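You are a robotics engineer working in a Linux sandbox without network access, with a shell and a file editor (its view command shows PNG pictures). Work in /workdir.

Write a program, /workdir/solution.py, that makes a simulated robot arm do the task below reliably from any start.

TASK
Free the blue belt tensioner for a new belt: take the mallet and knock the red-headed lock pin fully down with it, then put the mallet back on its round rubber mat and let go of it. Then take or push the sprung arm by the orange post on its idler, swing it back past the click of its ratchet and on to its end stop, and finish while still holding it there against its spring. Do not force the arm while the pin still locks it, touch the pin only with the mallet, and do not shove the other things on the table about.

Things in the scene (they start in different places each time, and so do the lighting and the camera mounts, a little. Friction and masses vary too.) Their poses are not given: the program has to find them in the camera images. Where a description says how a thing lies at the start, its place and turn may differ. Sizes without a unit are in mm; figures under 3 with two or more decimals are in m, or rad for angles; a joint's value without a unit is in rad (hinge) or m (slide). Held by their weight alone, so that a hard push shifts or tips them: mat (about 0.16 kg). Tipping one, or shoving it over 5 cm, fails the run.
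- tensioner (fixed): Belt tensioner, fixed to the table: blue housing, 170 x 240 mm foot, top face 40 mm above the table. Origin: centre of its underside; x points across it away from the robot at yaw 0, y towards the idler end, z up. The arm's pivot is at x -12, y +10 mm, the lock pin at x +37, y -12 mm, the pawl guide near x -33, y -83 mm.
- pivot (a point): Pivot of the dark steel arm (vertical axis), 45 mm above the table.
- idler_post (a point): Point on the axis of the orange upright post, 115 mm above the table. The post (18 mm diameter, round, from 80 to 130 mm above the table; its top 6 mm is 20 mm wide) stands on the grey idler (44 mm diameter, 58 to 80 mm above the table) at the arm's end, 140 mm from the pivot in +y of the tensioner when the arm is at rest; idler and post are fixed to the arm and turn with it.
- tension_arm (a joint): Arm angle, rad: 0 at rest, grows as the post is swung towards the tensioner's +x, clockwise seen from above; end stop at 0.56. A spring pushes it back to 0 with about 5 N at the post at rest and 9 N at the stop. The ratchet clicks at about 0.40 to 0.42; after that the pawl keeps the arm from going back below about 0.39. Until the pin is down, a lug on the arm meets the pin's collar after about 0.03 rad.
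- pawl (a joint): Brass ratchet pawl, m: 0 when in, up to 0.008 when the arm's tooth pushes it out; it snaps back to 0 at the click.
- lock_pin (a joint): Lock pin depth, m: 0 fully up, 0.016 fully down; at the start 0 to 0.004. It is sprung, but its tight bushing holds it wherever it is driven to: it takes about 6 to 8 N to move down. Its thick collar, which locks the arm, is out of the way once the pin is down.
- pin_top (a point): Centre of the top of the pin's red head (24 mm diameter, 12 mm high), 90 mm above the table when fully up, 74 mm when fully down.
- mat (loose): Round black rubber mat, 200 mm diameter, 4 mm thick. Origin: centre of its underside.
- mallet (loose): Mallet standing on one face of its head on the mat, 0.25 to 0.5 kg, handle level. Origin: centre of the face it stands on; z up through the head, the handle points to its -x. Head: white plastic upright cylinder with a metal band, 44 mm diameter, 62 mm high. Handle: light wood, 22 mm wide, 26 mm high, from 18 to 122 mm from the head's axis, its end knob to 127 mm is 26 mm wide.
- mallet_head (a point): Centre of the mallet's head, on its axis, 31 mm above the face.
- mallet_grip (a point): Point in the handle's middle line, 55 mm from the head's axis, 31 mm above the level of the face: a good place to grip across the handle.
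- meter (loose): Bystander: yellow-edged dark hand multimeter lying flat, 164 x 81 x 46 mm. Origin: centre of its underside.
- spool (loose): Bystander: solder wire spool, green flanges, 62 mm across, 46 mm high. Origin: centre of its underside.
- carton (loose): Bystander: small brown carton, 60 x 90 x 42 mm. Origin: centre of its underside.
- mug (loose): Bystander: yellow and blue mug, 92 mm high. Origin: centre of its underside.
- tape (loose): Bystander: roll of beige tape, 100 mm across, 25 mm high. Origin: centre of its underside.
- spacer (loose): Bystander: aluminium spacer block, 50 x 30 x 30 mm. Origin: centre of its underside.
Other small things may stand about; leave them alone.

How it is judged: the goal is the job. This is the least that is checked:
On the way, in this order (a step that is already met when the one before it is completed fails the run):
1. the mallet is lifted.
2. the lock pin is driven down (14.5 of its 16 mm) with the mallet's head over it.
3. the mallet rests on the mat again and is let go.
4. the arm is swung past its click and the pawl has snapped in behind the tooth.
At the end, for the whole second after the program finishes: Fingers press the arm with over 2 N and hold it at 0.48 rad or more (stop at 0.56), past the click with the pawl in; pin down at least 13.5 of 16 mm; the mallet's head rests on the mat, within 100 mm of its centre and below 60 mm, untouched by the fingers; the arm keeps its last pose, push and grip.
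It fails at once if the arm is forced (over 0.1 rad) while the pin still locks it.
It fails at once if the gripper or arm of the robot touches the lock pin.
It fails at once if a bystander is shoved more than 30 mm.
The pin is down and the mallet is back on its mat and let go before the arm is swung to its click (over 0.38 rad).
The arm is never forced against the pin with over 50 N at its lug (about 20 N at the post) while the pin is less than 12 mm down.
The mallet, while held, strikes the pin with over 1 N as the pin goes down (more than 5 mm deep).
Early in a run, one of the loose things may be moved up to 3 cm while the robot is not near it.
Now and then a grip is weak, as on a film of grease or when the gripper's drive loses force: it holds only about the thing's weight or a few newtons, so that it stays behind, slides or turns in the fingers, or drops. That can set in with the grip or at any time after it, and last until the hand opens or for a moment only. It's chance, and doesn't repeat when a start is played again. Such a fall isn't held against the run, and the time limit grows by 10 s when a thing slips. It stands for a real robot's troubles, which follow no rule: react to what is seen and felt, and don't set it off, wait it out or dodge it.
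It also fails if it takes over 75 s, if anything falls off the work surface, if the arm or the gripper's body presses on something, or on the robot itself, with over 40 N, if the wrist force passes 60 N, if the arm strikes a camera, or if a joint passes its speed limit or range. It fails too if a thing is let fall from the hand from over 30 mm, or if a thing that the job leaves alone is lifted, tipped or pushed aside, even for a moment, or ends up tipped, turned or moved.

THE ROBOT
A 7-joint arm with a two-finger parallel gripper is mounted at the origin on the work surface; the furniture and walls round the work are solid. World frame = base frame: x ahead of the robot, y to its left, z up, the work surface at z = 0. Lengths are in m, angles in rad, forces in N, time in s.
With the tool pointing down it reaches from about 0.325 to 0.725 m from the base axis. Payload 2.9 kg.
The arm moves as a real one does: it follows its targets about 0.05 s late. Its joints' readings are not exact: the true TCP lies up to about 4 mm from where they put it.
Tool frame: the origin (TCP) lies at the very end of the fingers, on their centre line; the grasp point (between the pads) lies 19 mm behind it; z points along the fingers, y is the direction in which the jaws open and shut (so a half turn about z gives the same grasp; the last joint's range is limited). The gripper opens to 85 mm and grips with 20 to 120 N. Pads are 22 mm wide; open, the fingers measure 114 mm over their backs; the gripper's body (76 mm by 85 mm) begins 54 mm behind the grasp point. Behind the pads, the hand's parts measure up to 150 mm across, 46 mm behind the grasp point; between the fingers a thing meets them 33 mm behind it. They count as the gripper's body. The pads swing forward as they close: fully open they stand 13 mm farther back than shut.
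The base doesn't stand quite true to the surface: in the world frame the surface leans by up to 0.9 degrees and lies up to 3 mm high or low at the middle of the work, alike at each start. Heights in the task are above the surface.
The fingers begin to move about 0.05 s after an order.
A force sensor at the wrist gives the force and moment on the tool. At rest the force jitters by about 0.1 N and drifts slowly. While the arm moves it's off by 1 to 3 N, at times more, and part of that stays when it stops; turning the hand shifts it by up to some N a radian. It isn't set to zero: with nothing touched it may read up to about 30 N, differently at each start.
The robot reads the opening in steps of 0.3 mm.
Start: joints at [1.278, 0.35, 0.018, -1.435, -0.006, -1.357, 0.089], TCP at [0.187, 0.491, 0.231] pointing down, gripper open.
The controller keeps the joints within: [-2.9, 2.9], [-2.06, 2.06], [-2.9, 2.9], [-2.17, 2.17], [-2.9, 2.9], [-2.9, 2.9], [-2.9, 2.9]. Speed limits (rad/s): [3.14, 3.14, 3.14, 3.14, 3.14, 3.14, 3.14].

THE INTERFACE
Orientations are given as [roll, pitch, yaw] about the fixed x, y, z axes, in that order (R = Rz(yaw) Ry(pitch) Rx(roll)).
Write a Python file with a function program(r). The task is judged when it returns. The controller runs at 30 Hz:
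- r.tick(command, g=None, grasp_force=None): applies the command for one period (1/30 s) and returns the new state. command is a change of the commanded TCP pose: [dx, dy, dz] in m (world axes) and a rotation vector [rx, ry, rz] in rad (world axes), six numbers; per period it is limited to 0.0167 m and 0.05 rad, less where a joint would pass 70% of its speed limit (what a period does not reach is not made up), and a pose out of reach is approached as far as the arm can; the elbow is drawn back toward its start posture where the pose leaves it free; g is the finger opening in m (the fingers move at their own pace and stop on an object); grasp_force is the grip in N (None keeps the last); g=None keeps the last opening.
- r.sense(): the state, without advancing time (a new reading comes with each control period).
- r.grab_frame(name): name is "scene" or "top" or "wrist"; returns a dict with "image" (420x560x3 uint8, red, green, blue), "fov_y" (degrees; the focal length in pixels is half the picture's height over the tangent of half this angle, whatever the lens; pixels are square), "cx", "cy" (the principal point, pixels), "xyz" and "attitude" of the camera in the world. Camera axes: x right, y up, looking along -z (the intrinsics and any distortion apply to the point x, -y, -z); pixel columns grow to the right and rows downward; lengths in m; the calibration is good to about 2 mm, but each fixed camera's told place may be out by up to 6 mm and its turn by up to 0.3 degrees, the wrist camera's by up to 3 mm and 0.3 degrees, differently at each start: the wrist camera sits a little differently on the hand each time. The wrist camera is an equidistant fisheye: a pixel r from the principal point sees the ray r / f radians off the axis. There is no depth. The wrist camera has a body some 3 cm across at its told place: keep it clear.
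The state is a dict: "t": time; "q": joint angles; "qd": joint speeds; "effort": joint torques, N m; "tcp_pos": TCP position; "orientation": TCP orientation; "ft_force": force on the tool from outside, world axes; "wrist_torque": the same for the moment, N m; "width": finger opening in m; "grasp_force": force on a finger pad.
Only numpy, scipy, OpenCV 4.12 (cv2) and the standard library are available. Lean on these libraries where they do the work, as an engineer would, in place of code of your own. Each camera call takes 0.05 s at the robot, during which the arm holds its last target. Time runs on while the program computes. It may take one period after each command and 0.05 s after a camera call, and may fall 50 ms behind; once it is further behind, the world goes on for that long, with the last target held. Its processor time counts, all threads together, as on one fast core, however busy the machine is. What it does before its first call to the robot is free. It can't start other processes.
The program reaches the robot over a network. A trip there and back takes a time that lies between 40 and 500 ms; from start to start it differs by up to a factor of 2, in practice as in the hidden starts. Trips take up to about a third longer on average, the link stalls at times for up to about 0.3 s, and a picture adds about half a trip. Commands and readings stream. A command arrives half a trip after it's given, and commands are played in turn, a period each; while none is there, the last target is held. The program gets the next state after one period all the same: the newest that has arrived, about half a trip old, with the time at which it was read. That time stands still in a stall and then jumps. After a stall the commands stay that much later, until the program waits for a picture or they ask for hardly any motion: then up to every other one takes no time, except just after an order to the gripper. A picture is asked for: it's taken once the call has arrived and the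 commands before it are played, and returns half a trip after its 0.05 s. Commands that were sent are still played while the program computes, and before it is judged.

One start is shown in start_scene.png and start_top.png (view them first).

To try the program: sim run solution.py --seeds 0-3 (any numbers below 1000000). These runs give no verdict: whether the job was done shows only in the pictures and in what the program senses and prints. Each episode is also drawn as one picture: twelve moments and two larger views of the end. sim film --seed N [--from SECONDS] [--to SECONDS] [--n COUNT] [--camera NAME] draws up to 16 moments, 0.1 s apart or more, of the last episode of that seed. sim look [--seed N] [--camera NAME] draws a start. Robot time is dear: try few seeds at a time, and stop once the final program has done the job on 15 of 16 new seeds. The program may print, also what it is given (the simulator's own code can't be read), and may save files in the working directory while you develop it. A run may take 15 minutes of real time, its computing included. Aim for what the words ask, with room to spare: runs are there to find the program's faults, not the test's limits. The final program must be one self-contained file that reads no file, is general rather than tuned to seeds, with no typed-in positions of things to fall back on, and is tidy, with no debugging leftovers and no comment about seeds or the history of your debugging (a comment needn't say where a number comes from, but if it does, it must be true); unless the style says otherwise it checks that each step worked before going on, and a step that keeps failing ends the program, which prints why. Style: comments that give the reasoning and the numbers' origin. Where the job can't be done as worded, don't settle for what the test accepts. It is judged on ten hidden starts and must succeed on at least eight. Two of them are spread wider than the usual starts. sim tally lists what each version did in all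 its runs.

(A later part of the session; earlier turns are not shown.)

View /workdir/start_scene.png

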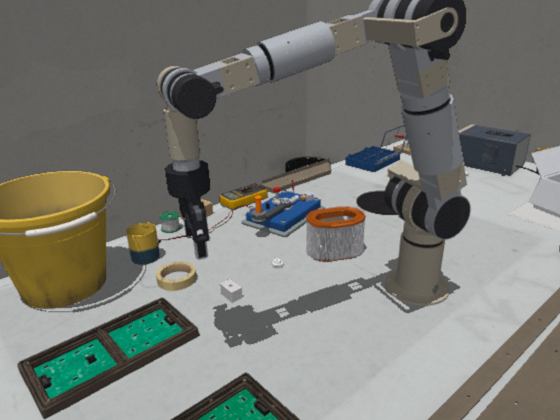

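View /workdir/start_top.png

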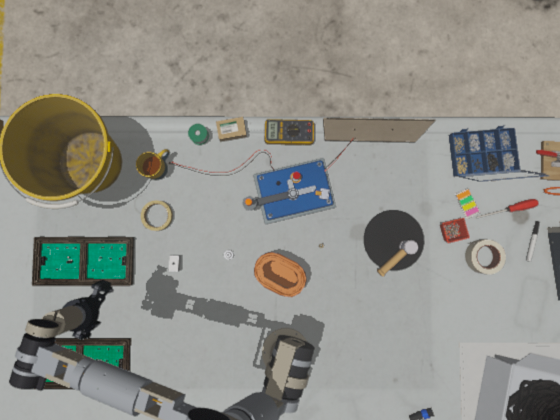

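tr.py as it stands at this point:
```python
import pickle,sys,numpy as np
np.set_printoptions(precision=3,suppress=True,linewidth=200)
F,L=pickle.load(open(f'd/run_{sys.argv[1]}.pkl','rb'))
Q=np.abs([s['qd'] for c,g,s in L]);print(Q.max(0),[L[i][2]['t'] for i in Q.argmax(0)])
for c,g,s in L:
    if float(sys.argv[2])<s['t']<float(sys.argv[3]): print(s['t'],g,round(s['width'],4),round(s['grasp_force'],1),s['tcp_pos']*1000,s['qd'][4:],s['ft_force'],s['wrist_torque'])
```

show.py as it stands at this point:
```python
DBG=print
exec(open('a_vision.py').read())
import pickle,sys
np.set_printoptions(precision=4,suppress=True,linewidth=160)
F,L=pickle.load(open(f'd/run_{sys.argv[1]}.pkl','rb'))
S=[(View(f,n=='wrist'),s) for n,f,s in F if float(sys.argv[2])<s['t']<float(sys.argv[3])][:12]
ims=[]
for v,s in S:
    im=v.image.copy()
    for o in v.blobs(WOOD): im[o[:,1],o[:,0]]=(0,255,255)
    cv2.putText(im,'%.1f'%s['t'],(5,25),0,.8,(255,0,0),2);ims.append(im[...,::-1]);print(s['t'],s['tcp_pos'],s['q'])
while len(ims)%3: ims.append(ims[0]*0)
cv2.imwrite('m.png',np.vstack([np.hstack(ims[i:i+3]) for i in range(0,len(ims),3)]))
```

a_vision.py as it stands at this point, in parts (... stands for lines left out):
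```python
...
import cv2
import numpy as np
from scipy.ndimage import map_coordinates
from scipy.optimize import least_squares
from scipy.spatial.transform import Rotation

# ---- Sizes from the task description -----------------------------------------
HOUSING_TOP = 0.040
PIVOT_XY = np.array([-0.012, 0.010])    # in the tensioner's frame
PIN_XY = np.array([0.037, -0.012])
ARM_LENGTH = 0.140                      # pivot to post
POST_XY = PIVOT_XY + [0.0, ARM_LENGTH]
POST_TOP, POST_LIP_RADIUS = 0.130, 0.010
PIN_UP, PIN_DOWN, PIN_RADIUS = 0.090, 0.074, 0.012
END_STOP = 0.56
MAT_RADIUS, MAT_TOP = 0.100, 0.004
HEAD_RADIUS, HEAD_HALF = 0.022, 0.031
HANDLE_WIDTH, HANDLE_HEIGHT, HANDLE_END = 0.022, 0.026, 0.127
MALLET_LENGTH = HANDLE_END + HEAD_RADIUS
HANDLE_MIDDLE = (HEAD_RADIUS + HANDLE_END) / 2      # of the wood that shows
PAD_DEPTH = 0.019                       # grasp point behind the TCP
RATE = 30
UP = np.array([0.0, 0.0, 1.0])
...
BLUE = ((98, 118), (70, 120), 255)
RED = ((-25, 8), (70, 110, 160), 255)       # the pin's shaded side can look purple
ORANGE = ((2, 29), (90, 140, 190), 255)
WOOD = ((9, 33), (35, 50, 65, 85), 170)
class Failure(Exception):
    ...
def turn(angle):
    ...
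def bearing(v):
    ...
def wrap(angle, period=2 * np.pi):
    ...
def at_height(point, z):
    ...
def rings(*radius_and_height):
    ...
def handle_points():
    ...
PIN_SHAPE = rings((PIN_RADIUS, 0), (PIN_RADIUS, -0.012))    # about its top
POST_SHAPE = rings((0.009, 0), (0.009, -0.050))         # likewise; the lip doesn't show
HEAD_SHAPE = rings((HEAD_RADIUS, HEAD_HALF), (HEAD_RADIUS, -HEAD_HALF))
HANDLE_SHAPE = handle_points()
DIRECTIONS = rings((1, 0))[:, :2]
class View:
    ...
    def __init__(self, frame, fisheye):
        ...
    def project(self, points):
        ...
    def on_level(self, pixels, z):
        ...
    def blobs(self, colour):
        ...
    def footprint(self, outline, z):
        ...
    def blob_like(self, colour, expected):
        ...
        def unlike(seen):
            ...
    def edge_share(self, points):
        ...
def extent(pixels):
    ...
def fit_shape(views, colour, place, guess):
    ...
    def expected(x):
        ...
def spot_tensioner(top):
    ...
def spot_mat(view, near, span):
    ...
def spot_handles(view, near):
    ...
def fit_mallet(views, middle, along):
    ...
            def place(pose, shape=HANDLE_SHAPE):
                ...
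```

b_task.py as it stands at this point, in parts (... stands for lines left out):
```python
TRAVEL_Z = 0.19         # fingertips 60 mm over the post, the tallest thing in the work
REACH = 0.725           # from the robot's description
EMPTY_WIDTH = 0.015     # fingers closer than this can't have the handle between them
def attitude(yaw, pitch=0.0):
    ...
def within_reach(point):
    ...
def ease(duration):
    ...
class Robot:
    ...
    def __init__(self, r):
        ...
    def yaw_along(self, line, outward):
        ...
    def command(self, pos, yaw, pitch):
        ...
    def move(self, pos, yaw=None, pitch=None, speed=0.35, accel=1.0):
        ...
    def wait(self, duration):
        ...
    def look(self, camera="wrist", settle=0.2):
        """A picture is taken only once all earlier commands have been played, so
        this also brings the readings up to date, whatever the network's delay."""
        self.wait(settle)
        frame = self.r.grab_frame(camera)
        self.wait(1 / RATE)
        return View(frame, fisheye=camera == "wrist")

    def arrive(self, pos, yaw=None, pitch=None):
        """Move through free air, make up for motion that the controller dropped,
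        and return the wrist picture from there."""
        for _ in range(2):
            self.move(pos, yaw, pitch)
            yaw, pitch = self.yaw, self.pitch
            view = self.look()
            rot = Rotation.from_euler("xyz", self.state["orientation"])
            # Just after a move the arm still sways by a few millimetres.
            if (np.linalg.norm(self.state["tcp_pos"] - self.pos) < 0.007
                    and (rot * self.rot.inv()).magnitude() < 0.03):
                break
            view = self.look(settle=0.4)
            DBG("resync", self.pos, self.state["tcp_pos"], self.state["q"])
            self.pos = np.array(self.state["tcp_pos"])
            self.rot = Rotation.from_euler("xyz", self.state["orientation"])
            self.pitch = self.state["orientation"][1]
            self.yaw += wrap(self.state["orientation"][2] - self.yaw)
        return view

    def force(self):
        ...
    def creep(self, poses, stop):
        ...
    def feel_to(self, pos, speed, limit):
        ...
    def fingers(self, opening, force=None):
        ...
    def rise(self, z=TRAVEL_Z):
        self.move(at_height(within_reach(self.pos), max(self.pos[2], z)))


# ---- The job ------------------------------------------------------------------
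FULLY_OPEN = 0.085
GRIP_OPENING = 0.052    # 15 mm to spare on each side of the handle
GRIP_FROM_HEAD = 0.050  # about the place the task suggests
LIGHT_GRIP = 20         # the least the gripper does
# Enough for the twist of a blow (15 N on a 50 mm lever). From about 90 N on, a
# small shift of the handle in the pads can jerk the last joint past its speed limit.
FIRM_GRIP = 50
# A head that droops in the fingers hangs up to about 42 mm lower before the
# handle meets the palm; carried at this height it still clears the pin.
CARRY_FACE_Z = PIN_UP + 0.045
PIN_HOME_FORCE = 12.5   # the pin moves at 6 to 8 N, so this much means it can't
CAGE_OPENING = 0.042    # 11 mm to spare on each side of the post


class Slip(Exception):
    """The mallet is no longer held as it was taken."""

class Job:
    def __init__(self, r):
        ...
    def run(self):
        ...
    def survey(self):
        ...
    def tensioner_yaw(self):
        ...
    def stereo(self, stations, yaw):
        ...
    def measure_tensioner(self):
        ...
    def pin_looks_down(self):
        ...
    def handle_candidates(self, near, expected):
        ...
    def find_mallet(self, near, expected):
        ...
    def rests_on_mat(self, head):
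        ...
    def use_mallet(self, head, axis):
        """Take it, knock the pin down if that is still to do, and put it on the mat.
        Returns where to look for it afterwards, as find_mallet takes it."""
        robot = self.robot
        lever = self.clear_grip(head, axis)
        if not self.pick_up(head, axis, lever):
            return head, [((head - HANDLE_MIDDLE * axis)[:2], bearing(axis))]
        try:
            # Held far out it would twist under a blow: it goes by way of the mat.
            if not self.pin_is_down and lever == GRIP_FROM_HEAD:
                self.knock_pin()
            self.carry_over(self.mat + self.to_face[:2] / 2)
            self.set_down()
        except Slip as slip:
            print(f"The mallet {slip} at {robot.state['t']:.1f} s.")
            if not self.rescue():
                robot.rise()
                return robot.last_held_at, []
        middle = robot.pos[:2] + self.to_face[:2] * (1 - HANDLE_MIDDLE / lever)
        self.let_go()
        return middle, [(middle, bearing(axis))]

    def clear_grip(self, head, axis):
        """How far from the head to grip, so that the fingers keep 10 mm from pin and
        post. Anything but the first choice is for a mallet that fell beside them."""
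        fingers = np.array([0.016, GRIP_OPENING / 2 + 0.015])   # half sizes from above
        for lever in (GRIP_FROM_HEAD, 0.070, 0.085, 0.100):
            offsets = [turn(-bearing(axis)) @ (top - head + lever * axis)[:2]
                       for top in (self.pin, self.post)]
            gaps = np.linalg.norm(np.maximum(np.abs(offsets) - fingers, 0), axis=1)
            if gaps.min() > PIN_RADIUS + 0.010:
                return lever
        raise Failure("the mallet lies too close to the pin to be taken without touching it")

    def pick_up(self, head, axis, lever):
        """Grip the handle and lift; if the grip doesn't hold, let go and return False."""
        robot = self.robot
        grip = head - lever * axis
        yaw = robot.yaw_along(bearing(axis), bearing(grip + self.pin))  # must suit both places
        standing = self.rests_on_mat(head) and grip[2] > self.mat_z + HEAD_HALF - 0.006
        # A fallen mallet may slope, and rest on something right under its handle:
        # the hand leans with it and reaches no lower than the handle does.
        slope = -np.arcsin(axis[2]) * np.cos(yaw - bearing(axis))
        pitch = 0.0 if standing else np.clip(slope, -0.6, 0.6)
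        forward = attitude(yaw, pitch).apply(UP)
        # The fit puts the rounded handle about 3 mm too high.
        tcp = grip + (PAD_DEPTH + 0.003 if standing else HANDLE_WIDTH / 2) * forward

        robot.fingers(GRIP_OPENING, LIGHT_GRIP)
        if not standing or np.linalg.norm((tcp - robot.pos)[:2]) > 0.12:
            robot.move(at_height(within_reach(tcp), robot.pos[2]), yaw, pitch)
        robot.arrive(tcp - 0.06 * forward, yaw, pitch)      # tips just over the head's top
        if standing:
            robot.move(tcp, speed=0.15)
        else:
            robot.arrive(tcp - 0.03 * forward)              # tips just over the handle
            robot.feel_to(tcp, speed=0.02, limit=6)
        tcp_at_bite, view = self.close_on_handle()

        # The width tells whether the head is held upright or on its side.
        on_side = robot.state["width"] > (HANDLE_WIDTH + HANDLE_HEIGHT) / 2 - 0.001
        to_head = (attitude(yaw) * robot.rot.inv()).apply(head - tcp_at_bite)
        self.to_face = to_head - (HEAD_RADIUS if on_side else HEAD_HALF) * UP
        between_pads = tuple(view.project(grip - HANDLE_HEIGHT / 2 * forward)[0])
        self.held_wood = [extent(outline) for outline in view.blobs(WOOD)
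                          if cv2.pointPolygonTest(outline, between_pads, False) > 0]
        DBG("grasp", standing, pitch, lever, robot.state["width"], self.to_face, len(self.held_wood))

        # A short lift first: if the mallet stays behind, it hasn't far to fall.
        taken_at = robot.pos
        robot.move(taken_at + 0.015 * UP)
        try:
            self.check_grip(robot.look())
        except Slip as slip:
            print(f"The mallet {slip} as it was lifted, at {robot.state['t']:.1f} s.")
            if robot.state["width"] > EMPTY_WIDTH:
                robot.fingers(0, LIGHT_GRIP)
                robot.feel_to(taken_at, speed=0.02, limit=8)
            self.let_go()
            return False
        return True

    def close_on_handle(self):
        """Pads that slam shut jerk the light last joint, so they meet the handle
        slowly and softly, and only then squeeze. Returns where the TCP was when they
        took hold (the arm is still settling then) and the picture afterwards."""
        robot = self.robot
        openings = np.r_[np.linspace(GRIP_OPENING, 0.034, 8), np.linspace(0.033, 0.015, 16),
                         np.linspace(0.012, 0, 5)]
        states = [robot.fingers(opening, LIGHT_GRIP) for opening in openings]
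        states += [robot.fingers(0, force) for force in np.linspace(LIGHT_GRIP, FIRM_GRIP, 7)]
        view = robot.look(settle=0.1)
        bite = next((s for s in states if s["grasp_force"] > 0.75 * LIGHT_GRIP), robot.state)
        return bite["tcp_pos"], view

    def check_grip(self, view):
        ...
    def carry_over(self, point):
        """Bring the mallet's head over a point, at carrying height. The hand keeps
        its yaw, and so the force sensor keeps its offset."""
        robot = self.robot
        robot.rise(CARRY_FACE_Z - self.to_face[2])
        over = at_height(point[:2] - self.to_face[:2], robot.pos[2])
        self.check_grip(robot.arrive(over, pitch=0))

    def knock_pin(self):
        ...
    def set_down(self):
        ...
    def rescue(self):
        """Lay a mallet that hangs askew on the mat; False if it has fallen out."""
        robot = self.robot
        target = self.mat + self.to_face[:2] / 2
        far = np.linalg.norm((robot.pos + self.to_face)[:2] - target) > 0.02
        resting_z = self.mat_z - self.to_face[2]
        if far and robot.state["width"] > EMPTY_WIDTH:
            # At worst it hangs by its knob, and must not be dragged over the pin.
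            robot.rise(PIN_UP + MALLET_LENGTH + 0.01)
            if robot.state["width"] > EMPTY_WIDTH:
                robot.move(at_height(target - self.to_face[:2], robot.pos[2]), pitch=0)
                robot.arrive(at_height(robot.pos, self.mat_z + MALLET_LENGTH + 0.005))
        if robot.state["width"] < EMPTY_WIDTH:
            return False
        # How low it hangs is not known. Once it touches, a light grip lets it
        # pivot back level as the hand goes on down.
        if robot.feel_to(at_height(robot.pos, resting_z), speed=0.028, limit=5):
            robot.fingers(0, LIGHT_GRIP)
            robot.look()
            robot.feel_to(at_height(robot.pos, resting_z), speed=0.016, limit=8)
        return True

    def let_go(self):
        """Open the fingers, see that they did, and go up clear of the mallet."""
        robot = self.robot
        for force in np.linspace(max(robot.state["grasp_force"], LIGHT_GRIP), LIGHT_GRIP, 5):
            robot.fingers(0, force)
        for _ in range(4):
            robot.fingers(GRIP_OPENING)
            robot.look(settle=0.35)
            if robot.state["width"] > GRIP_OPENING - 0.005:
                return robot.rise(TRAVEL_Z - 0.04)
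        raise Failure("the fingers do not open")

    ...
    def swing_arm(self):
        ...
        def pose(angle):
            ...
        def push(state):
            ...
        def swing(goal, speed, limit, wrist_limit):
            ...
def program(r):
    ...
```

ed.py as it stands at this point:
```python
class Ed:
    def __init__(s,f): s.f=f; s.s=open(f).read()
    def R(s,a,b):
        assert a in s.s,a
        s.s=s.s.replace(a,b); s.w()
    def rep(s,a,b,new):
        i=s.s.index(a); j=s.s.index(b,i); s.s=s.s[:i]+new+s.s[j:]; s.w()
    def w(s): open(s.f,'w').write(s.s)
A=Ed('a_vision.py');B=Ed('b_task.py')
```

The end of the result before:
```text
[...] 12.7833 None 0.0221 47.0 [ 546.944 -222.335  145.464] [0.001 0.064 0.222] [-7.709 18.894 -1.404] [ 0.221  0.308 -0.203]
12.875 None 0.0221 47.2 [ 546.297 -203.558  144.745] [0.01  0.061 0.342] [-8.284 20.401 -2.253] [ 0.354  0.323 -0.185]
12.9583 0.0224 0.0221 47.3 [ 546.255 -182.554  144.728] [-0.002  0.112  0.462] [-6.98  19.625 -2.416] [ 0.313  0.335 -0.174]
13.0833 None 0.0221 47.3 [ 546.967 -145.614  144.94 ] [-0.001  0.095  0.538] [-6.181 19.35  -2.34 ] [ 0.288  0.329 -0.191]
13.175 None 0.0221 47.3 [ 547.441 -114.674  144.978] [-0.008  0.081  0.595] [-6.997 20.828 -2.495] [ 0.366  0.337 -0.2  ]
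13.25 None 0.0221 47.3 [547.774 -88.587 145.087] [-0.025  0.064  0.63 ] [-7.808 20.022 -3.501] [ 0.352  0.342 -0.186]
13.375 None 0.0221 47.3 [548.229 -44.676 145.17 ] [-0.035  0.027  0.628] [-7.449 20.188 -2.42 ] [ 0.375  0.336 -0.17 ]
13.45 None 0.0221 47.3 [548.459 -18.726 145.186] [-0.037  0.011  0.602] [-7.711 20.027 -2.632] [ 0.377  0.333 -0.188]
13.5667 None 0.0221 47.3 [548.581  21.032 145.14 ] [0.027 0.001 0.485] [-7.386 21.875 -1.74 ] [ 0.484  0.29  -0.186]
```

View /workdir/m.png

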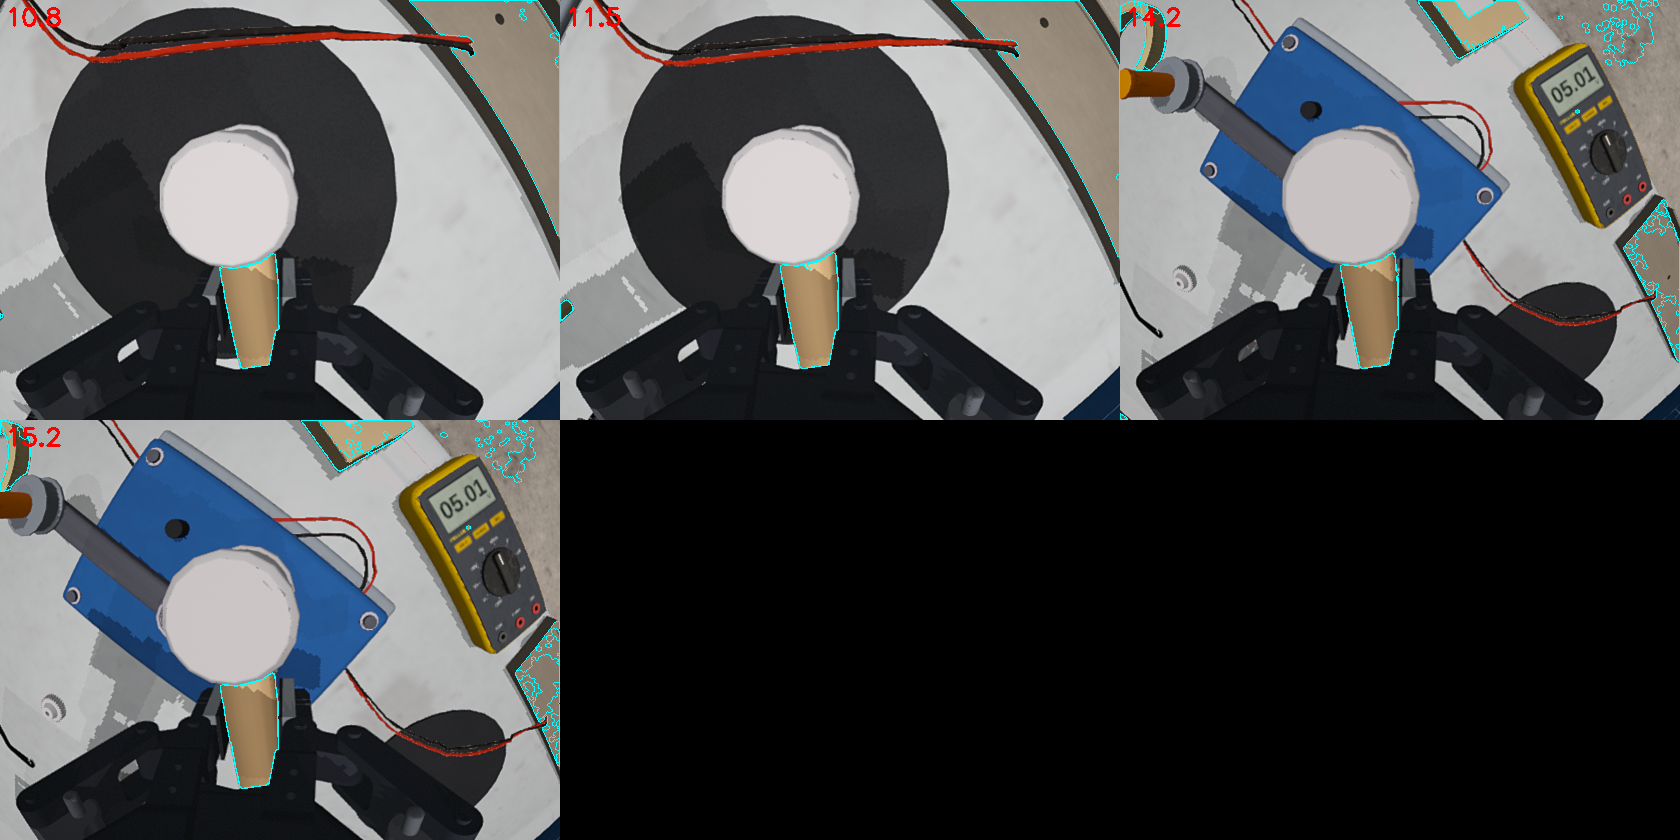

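```bash
cd /workdir; python3 tr.py 49855 12.35 12.65 | cut -c1-140; python3 - <<'E'
from ed import *
B.R('''            self.pin_is_down = push > PIN_HOME_FORCE and depth > travel
            self.check_grip(view)
            if self.pin_is_down:
                return
''','''            self.check_grip(view)
            if push > PIN_HOME_FORCE and depth > travel:
                self.pin_is_down = True
                return
''')
B.R("(HANDLE_WIDTH + HANDLE_HEIGHT) / 2 - 0.001","(HANDLE_WIDTH + HANDLE_HEIGHT) / 2")
B.R("np.clip(slope, -0.6, 0.6)","np.clip(slope, -0.4, 0.4)")
B.R("the hand leans with it and reaches no lower than the handle does.","the hand leans with it, as far as the elbow's range allows near the base,\n        # and reaches no lower than the handle does.")
E
. ./inj.sh; (inj 10 0.5,0.023,2; inj 11 0.4,0.024,3) | grep -v '^    hyp'
```

```text
[0.72  0.46  0.494 0.664 0.788 0.64  1.927] [38.2167, 36.275, 12.4833, 36.3083, 29.725, 16.9083, 12.4833]
12.3917 None 0.0215 49.2 [552.043 -16.534 144.294] [-0.009 -0.327 -1.429] [-10.362 -22.56  -14.251] [-1.568 -0.309  0.354]
12.4083 None 0.0215 49.7 [552.161 -13.302 144.635] [0.049 0.145 0.825] [-12.927 -19.639 -13.928] [-1.391 -0.144  0.43 ]
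12.4333 None 0.0215 49.8 [553.142  -4.005 144.766] [-0.001  0.102  0.624] [-10.156 -10.756 -12.092] [-0.411 -0.327  0.253]
12.4833 None 0.0215 50.0 [553.443  21.148 143.428] [-0.176  0.01   1.927] [-12.754  -1.187 -17.749] [ 0.542 -0.321  0.225]
12.525 None 0.0215 49.9 [553.157  40.499 143.049] [-0.034 -0.117  0.097] [ -8.198  -8.236 -17.519] [-0.138 -0.689  0.247]
12.5417 None 0.0215 49.8 [552.405  48.044 143.305] [-0.05  -0.077  0.572] [-10.62   -7.004 -16.405] [-0.079 -0.33   0.296]
12.575 None 0.0215 49.9 [551.63   62.094 144.187] [-0.04  -0.038  1.575] [-11.726  -1.7   -14.792] [ 0.41  -0.196  0.23 ]
12.6167 None 0.0215 49.9 [552.72   74.227 144.793] [-0.119  0.06   0.501] [-10.178  -5.329 -15.791] [ 0.025 -0.379  0.219]
seed 10: ran (66.22 s)
  peaks (forces smoothed over 0.04 s; joint_speed as a share of its limit): {'wrist_N': 22.52, 'joint_speed': 0.64}
  printed:
    tens 4.0583 [0.543  0.0656 0.0892] [0.563  0.2352 0.1305] 0.6897 0.7678 0.0015 rel 0.0413
    mallet 7.8833 (array([ 0.3892, -0.3658,  0.0414]), array([-0.9866, -0.1629,  0.    ]))
    grasp True 0.0 0.05 0.0215 [-0.0531 -0.006  -0.0078] 4
    grip 12.3667 0.0215 49.1931 0.621
    INJECT 13.6583 [ 0.4503 -0.3399  0.1442]
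    grip 15.7083 0.0195 51.8461 18.701
    The mallet shifted in the fingers at 15.7 s.
    mallet 28.8417 (array([ 0.4054, -0.3354,  0.0409]), array([-0.9899,  0.1415,  0.    ]))
    grasp True 0.0 0.05 0.0215 [-0.0531  0.009  -0.0084] 4
    grip 33.2833 0.0215 49.0326 0.0511
    grip 36.425 0.0215 49.0822 0.3171
    grip 37.275 0.0215 49.0846 0.349
    blow 0.0073 0.0064 6.124
    grip 38.275 0.0215 49.9196 0.4412
    blow 0.0177 0.013 14.1964
    grip 39.675 0.0215 51.0615 0.3265
    grip 42.6667 0.0215 49.0766 0.2161
    grip 43.95 0.0215 49.094 0.0829
    down -0.0011
    mallet 49.1083 (array([ 0.387 , -0.3358,  0.0406]), array([-0.9885,  0.151 ,  0.    ]))
    tens 53.3583 [0.5431 0.0656 0.0759] [0.5631 0.2352 0.1304] 0.6532 0.711 0.0015 rel 0.0546
    spring 61.775 8.1747
    stop 0.648 0.5909 12.745 [10.7811 -9.1949 -4.6001]
    Done: holding the arm on its stop, at 0.59 rad with 13 N.
    d/run_698.pkl
seed 10 drawn, picture: /workdir/pics/film_17_10.png
1 run
seed 11: stopped at 25.72 s: the force at the wrist passed 60 N (25.72 s)
  peaks (forces smoothed over 0.04 s; joint_speed as a share of its limit): {'wrist_N': 60.59, 'joint_speed': 0.6}
  printed:
    tens 4.3083 [0.5771 0.0425 0.0898] [0.5887 0.2134 0.1292] 0.7546 0.7918 0.002 rel 0.0394
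    mallet 7.7 (array([ 0.4666, -0.2092,  0.0399]), array([0.6678, 0.7444, 0.    ]))
    grasp True 0.0 0.05 0.0227 [ 0.0303  0.0383 -0.0083] 4
    grip 12.0417 0.0224 47.1388 0.2627
    INJECT 13.2583 [ 0.4478 -0.2299  0.1458]
    The mallet left the fingers at 14.6 s.
    mallet 20.6083 (array([ 0.5004, -0.0801,  0.0232]), array([ 0.7865, -0.6155, -0.0513]))
    resync [ 0.4618 -0.0499  0.0447] [ 0.4668 -0.0521  0.0509] [ 0.0042  0.4604 -0.0509 -1.7976  0.0614 -0.9253  0.5764]
    resync [ 0.4618 -0.0499  0.0447] [ 0.4668 -0.0519  0.0504] [ 0.0029  0.4554 -0.0507 -1.8066  0.065  -0.9116  0.5795]
    d/run_80037.pkl
seed 11 drawn, picture: /workdir/pics/film_18_11.png
1 run
```

```bash
cd /workdir; python3 show.py 80037 17 26; python3 tr.py 80037 22.5 26 | cut -c1-140 | awk 'NR%5==0'
```

View /workdir/m.png

```text
19.325 [ 0.3972 -0.0656  0.1903] [ 0.0589  0.1254 -0.1229 -1.8355  0.0164 -1.1828  0.6291]
20.5667 [0.4611 0.0122 0.1902] [ 0.1456  0.241  -0.0283 -1.6928  0.0072 -1.2082  0.811 ]
22.4333 [ 0.4673 -0.0529  0.075 ] [-0.0011  0.4267 -0.048  -1.7716  0.0581 -0.9874  0.5913]
23.2833 [ 0.4667 -0.0521  0.051 ] [ 0.0056  0.4604 -0.0521 -1.7976  0.0614 -0.9252  0.5766]
23.9583 [ 0.4668 -0.0521  0.0509] [ 0.0042  0.4604 -0.0509 -1.7976  0.0614 -0.9253  0.5764]
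24.625 [ 0.4668 -0.0519  0.0504] [ 0.0029  0.4554 -0.0507 -1.8066  0.065  -0.9115  0.5792]
25.2917 [ 0.4668 -0.0519  0.0504] [ 0.0029  0.4554 -0.0507 -1.8066  0.065  -0.9116  0.5795]
22.625 None 0.0519 0.0 [466.982 -52.922  74.717] [-0.001  0.012  0.003] [-13.258  10.237  -9.221] [-0.034  0.024  0.043]
22.8 None 0.0519 0.0 [467.212 -52.167  65.98 ] [0.02  0.262 0.002] [-13.422  10.111  -8.642] [-0.023  0.018  0.058]
22.9667 None 0.0519 16.3 [466.409 -52.085  51.109] [0.045 0.12  0.077] [-18.106  11.849  24.597] [1.501 0.379 0.187]
23.3333 None 0.0519 22.0 [466.727 -52.18   50.926] [-0.    -0.003 -0.002] [-22.524  11.957  34.878] [1.963 1.088 0.388]
23.5083 None 0.0519 22.0 [466.739 -52.141  50.931] [0.002 0.    0.001] [-22.526  11.385  34.669] [1.816 1.148 0.395]
23.6833 None 0.0519 22.5 [466.745 -52.135  50.894] [ 0.002 -0.001 -0.   ] [-22.972  10.959  35.595] [1.776 1.209 0.391]
24.0667 None 0.0519 22.7 [466.772 -52.115  50.884] [-0.003 -0.001 -0.003] [-22.904  10.991  36.115] [1.805 1.258 0.422]
24.2583 None 0.0519 27.4 [466.904 -52.096  50.566] [ 0.03   0.043 -0.011] [-27.087  11.14   45.89 ] [2.244 1.837 0.581]
24.3833 None 0.0519 27.1 [466.779 -51.944  50.402] [0.008 0.068 0.031] [-26.909  10.846  45.071] [2.132 1.751 0.556]
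24.8 None 0.0519 27.8 [466.794 -51.935  50.357] [-0.001  0.    -0.001] [-27.627  10.804  46.713] [2.192 1.809 0.585]
24.9667 None 0.0519 27.8 [466.785 -51.922  50.347] [-0.001  0.001  0.001] [-27.364  10.614  46.824] [2.199 1.828 0.574]
25.3667 None 0.0519 27.8 [466.789 -51.927  50.349] [ 0.    -0.     0.001] [-27.698  10.749  46.669] [2.188 1.833 0.576]
25.5333 None 0.0519 28.2 [466.717 -51.871  50.348] [-0.004 -0.003  0.074] [-28.839  10.285  47.785] [2.248 1.976 0.617]
```

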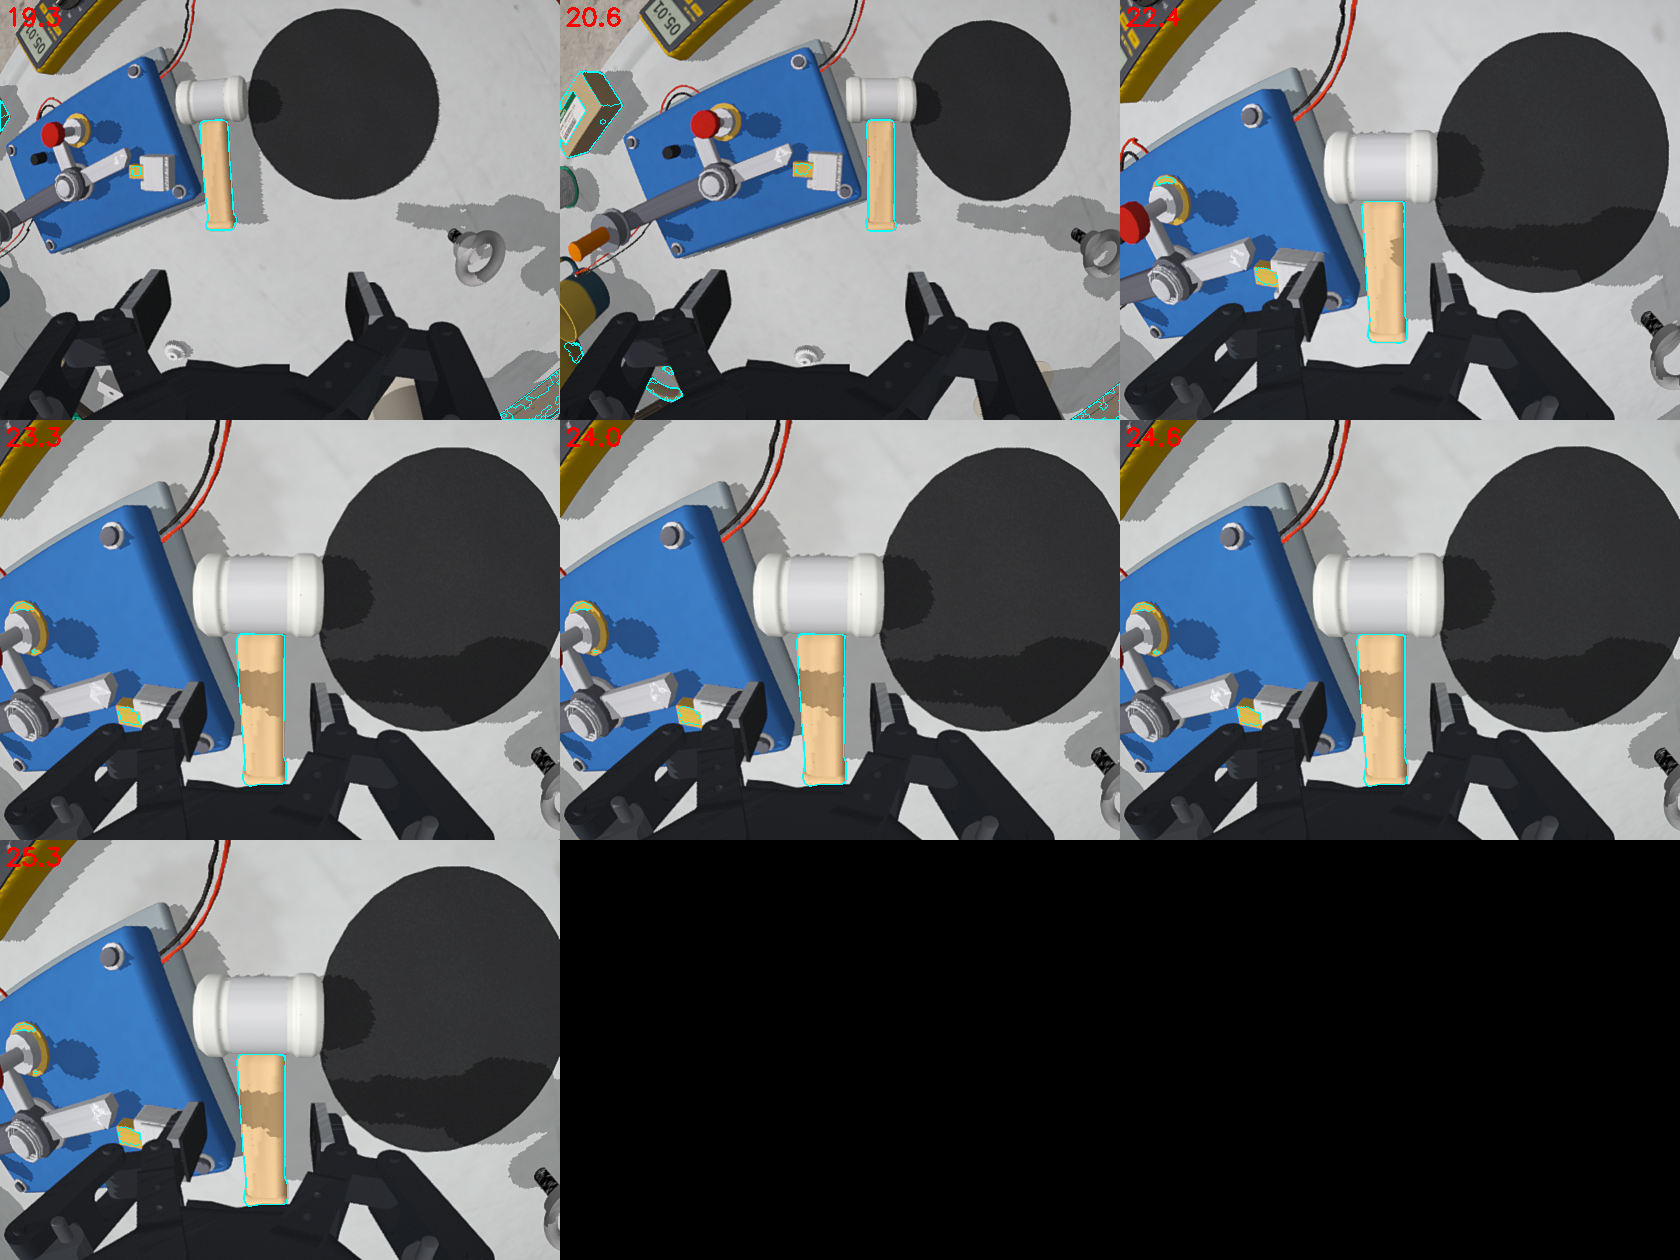

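```bash
cd /workdir; python3 - <<'E'
from ed import *
A.R("HOUSING_TOP = 0.040\n","HOUSING_TOP = 0.040\nFOOT_HALF = np.array([0.085, 0.120])\n")
B.R("LIGHT_GRIP = 20 ","GRIP_CHOICES = (GRIP_FROM_HEAD, 0.070, 0.085, 0.100, 0.110)\nLIGHT_GRIP = 20 ")
B.R("GRIP_FROM_HEAD = 0.050 ","NARROW_OPENING = 0.040  # beside the housing: 7 mm to spare if the mallet is on its side\nGRIP_FROM_HEAD = 0.050 ")
B.R("""        lever = self.clear_grip(head, axis)
        if not self.pick_up(head, axis, lever):""","""        lever = self.choose_grip(head, axis)
        if not self.pick_up(head, axis, lever):""")
B.rep("    def clear_grip","        tcp_at_bite, view","""    def finger_room(self, grip, axis):
        \"\"\"Gaps from the open fingers at a grip to the pin or post, and to the housing.\"\"\"
        # Seen from above they are 22 mm wide and 15 mm thick.
        x, y = np.meshgrid([-0.011, 0, 0.011], np.linspace(-1, 1, 9) * (GRIP_OPENING / 2 + 0.015))
        fingers = grip[:2] + np.c_[x.ravel(), y.ravel()] @ turn(bearing(axis)).T
        to_pin = min(np.linalg.norm(fingers - top[:2], axis=1).min()
                     for top in (self.pin, self.post)) - PIN_RADIUS
        local = (fingers - self.pin[:2]) @ turn(self.tensioner_yaw()) + PIN_XY
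        return to_pin, (np.abs(local) - FOOT_HALF).max(axis=1).min()

    def choose_grip(self, head, axis):
        \"\"\"How far from the head to grip: never within 12 mm of the pin, and clear of
        the housing if that can be had. Only a fallen mallet needs the later choices.\"\"\"
        room = {}
        for lever in GRIP_CHOICES:
            grip = head - lever * axis
            to_pin, to_housing = self.finger_room(grip, axis)
            if to_pin > 0.012:
                above_housing = grip[2] > HOUSING_TOP + 0.008
                room[lever] = 0 if above_housing else min(to_housing + 0.010, 0)
        if not room:
            raise Failure("the mallet lies too close to the pin to be taken without touching it")
        DBG("room", room)
        return max(room, key=room.get)

    def reach_for(self, head, axis, grip):
        \"\"\"Bring the open fingers down on either side of the handle.\"\"\"
        robot = self.robot
        yaw = robot.yaw_along(bearing(axis), bearing(grip + self.pin))  # must suit both places
        standing = self.rests_on_mat(head) and grip[2] > self.mat_z + HEAD_HALF - 0.006
        to_housing = self.finger_room(grip, axis)[1]
        cramped = to_housing < 0 and grip[2] < HOUSING_TOP + 0.008
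        # A fallen mallet may slope, and rest on something right under its handle:
        # the hand leans with it, as far as the elbow's range allows near the base,
        # and reaches no lower than the handle does.
        slope = -np.arcsin(axis[2]) * np.cos(yaw - bearing(axis))
        pitch = 0.0 if standing else np.clip(slope, -0.4, 0.4)
        forward = attitude(yaw, pitch).apply(UP)
        # The fit puts the rounded handle about 3 mm too high.
        tcp = grip + (PAD_DEPTH + 0.003 if standing else HANDLE_WIDTH / 2) * forward
        if cramped:     # the finger on the housing's side hugs the handle
            across = turn(yaw)[:, 1]
            tcp[:2] += 0.003 * across * np.sign(across @ (grip - self.pin)[:2])

        robot.fingers(NARROW_OPENING if cramped else GRIP_OPENING, LIGHT_GRIP)
        if standing and not cramped:
            robot.arrive(tcp + 0.065 * UP, yaw, 0)      # tips just over the head's top
            robot.move(tcp, speed=0.15)
            return
        # Anywhere else the way down is felt: from above the handle or, within the
        # hand's width of the tensioner, from above its arm, idler and pawl guide.
        clear = max(0.035, 0.085 - tcp[2]) if to_housing < 0.035 else 0.045
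        robot.move(at_height(within_reach(tcp - clear * forward), robot.pos[2]), yaw, pitch)
        robot.arrive(tcp - clear * forward)
        robot.feel_to(tcp, speed=0.02, limit=8)
        DBG("reach", cramped, to_housing, robot.pos - tcp)

    def pick_up(self, head, axis, lever):
        \"\"\"Grip the handle and lift; if the grip doesn't hold, let go and return False.\"\"\"
        robot = self.robot
        grip = head - lever * axis
        self.reach_for(head, axis, grip)
        opening = robot.state["width"]
""")
B.R("self.close_on_handle()","self.close_on_handle(opening)")
B.R("def close_on_handle(self)","def close_on_handle(self, start)")
B.R("np.linspace(GRIP_OPENING, 0.034, 8)","np.linspace(start, 0.034, 8)")
B.R("(attitude(yaw) * robot.rot.inv())","(attitude(robot.yaw) * robot.rot.inv())")
B.R("grip - HANDLE_HEIGHT / 2 * forward","grip + HANDLE_HEIGHT / 2 * UP")
B.R('"grasp", standing, pitch, lever','"grasp", lever')
B.R("""            self.let_go()
            return False""","""            self.let_go(opening)
            return False""")
B.R("def let_go(self):","def let_go(self, opening=GRIP_OPENING):")
B.R("""            robot.fingers(GRIP_OPENING)
            robot.look(settle=0.35)
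            if robot.state["width"] > GRIP_OPENING - 0.005:""","""            robot.fingers(opening)
            robot.look(settle=0.35)
            if robot.state["width"] > opening - 0.005:""")
B.R("def arrive(self, pos, yaw=None, pitch=None):","def arrive(self, pos, yaw=None, pitch=None, speed=0.35):")
B.R("            self.move(pos, yaw, pitch)\n","            self.move(pos, yaw, pitch, speed)\n")
B.R("robot.arrive(over, pitch=0)","robot.arrive(over, pitch=0, speed=CARRY_SPEED)")
B.R("robot.pos[2]), pitch=0)\n                robot.arrive","robot.pos[2]),\n                           pitch=0, speed=CARRY_SPEED)\n                robot.arrive")
B.R("PIN_HOME_FORCE = ","CARRY_SPEED = 0.25      # a stall of the link stops the arm dead and shakes the mallet\nPIN_HOME_FORCE = ")
B.R("                room[lever] = 0 if","                # The walls stand about 10 mm inside the edge of the low foot.\n                room[lever] = 0 if")
E
. ./inj.sh; (inj 11 0.62,0.024,3;  inj 12 1.4,0.03,10) | grep -v '^    hyp'
```

```text
seed 11: ran (61.03 s)
  peaks (forces smoothed over 0.04 s; joint_speed as a share of its limit): {'wrist_N': 17.36, 'joint_speed': 0.77}
  printed:
    tens 4.3083 [0.5771 0.0425 0.0898] [0.5887 0.2134 0.1292] 0.7546 0.7918 0.002 rel 0.0394
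    mallet 7.7 (array([ 0.4666, -0.2092,  0.0399]), array([0.6678, 0.7444, 0.    ]))
    room {0.05: 0, 0.07: 0, 0.085: 0, 0.1: 0, 0.11: 0}
    grasp 0.05 0.0227 [ 0.0302  0.0386 -0.0084] 4
    grip 12.0667 0.0215 50.8549 1.5585
    INJECT 13.4833 [ 0.4499 -0.2215  0.1449]
    The mallet left the fingers at 15.1 s.
    mallet 19.7333 (array([ 0.514 , -0.1029,  0.0302]), array([ 0.623 ,  0.7798, -0.0621]))
    room {0.05: 0, 0.07: 0, 0.085: 0, 0.1: 0, 0.11: 0}
    reach False 0.0747 [0. 0. 0.]
    grasp 0.05 0.0218 [ 0.0284  0.0407 -0.0203] 4
    grip 26.3667 0.0218 47.5876 0.24
    grip 28.65 0.0218 47.6206 0.2766
    grip 29.5 0.0218 47.5926 0.2826
    blow 0.008 0.007 5.3108
    grip 30.4667 0.0218 48.4971 0.1562
    blow 0.019 0.0174 9.1684
    grip 31.875 0.0218 48.6805 0.1664
    blow 0.022 0.0179 12.0022
    grip 33.225 0.0215 50.8806 0.5913
    blow 0.025 0.0187 18.8052
    grip 34.575 0.0212 49.7448 2.2983
    grip 37.4167 0.0212 49.1451 1.6589
    grip 38.7 0.0212 49.1423 1.5586
    down -0.0057
    mallet 44.425 (array([ 0.4397, -0.1615,  0.0403]), array([0.6201, 0.7845, 0.    ]))
    tens 47.975 [0.5769 0.0424 0.0769] [0.5889 0.2132 0.1295] 0.6771 0.7649 0.002 rel 0.0526
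    spring 56.8583 8.2959
    stop 0.632 0.5791 13.5995 [14.5013 -7.1805 -5.6874]
    Done: holding the arm on its stop, at 0.58 rad with 14 N.
    d/run_80037.pkl
seed 11 drawn, picture: /workdir/pics/film_19_11.png
1 run
seed 12: ran (64.88 s)
  peaks (forces smoothed over 0.04 s; joint_speed as a share of its limit): {'wrist_N': 19.21, 'joint_speed': 0.65}
  printed:
    tens 3.875 [0.5509 0.1939 0.0939] [0.5316 0.3634 0.1338] 0.8729 0.9447 0.0014 rel 0.0399
    mallet 7.65 (array([ 0.514 , -0.3192,  0.0422]), array([-0.1895, -0.9819,  0.    ]))
    room {0.05: 0, 0.07: 0, 0.085: 0, 0.1: 0, 0.11: 0}
    grasp 0.05 0.0215 [-0.0121 -0.0476 -0.0068] 4
    grip 12.075 0.0212 49.4618 2.193
    INJECT 14.25 [ 0.5399 -0.1133  0.1425]
    The mallet left the fingers at 16.6 s.
    mallet 24.525 (array([ 0.5372, -0.0577,  0.0379]), array([-0.1831, -0.9831,  0.    ]))
    room {0.05: 0, 0.07: 0, 0.085: 0, 0.1: 0, 0.11: 0}
    reach False 0.0808 [0. 0. 0.]
    grasp 0.05 0.0209 [-0.0121 -0.0473 -0.0197] 4
    grip 31.2417 0.0209 49.0048 0.0518
    grip 34.2167 0.0209 49.0078 0.1131
    grip 35.075 0.0209 48.9938 0.0926
    blow 0.008 0.0071 6.181
    grip 36.0667 0.0209 49.8907 0.0582
    blow 0.019 0.0144 12.5935
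    grip 37.675 0.0209 50.6452 0.0725
    grip 41.875 0.0209 48.997 0.142
    grip 43.15 0.0209 49.0864 0.1019
    down 0.0006
    mallet 48.0667 (array([ 0.5184, -0.2978,  0.0435]), array([-0.2188, -0.9758,  0.    ]))
    tens 52.1667 [0.551  0.1939 0.0788] [0.5318 0.3635 0.1337] 0.8139 0.9019 0.0014 rel 0.0549
    spring 60.7417 8.0901
    stop 0.62 0.5655 13.0563 [17.631  -1.9643 -6.3199]
    Done: holding the arm on its stop, at 0.57 rad with 13 N.
    d/run_20392.pkl
seed 12 drawn, picture: /workdir/pics/film_20_12.png
1 run
```

```bash
cd /workdir; python3 tr.py 80037 0 0; python3 tr.py 20392 0 0;python3 tr.py 698 0 0; cat > t6.py <<'E'
DBG=print
exec(open('a_vision.py').read())
import pickle,glob
np.set_printoptions(precision=1,suppress=True,linewidth=160)
for fn in sorted(glob.glob('d/run_*')):
    F,L=pickle.load(open(fn,'rb'))
    P=np.cumsum([c[:3] for c,g,s in L],0)+F[0][2]['tcp_pos']
    k=next(i for i,(c,g,s) in enumerate(L) if s['width']<0.036); b=next(i for i,(c,g,s) in enumerate(L) if s['grasp_force']>15)
    R=Rotation.from_euler('xyz',L[k][2]['orientation'])
    n,f,s=next(x for x in F if x[2]['t']>L[b][2]['t']); v=View(f,True)
    g=s['tcp_pos']+[0,0,.022]; u=v.project(g+[0,0,.013])[0]
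    o=[o for o in v.blobs(WOOD) if cv2.pointPolygonTest(o,tuple(u),False)>0][-1]
    w=(v.on_level(o,g[2]+.008)-g[:2])@turn(s['orientation'][2]); w=w[abs(w[:,0]+.0)<.004]
    print(fn,'pre',1e3*R.inv().apply(L[k][2]['tcp_pos']-P[k]),'bite',1e3*R.inv().apply(L[b][2]['tcp_pos']-P[b]),'w',round(s['width'],4),'cam',np.round(-1e3*(w[:,1].max()+w[:,1].min())/2,1))
E
python3 t6.py
```

```text
[0.691 0.468 0.303 0.616 0.17  0.623 2.432] [45.4667, 43.7167, 44.9917, 7.0583, 20.3333, 41.8333, 34.1583]
[0.792 0.481 0.384 0.739 0.809 0.631 2.052] [49.8583, 23.8417, 49.8083, 47.45, 49.725, 8.325, 49.725]
[0.737 0.365 0.461 0.587 0.398 0.609 2.016] [5.5417, 7.2417, 1.0583, 8.4917, 28.2, 46.5667, 15.0333]
d/run_17807.pkl pre [3.2 1.9 0.9] bite [2.5 1.2 1.3] w 0.0215 cam -2.3
d/run_20392.pkl pre [ 1.1 -3.7  1.4] bite [ 0.9 -2.8  2.2] w 0.0215 cam -1.6
d/run_22947.pkl pre [4.  0.2 0.5] bite [3.5 0.1 1.8] w 0.0215 cam -1.0
d/run_26496.pkl pre [3.4 2.6 0.5] bite [2.5 1.2 1.3] w 0.0215 cam -0.6
d/run_3145.pkl pre [2.9 2.4 0.8] bite [2.8 1.8 1.7] w 0.0218 cam -1.3
d/run_39747.pkl pre [1.5 3.8 0.7] bite [1.1 3.2 1.4] w 0.0212 cam -2.2
d/run_49855.pkl pre [3.2 2.1 1. ] bite [3.  1.6 2.1] w 0.0215 cam -0.1
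d/run_52059.pkl pre [1.5 3.9 0.3] bite [1.1 3.3 0.9] w 0.0224 cam -0.2
d/run_698.pkl pre [3.4 2.3 0.7] bite [3.3 2.7 1.3] w 0.0215 cam -3.1
d/run_71038.pkl pre [ 3.7 -0.8  1.3] bite [3.9 0.1 1.9] w 0.0209 cam -0.9
d/run_72338.pkl pre [ 3.1 -0.3  0.9] bite [ 3.1 -0.3  0.9] w 0.0207 cam -3.6
d/run_73116.pkl pre [ 3.8 -0.9  1.4] bite [3.9 0.3 2.5] w 0.0215 cam -1.2
d/run_74155.pkl pre [4.1 0.  0.9] bite [ 3.8 -0.   1.8] w 0.0215 cam -0.4
d/run_7738.pkl pre [ 1.7 -3.3  1.5] bite [ 1.5 -2.2  1.8] w 0.0209 cam -0.3
d/run_80037.pkl pre [1.2 4.1 0.2] bite [1.1 3.2 0.7] w 0.0227 cam -0.5
d/run_95768.pkl pre [0.6 4.1 0.5] bite [0.2 3.8 1. ] w 0.0212 cam -3.7
```

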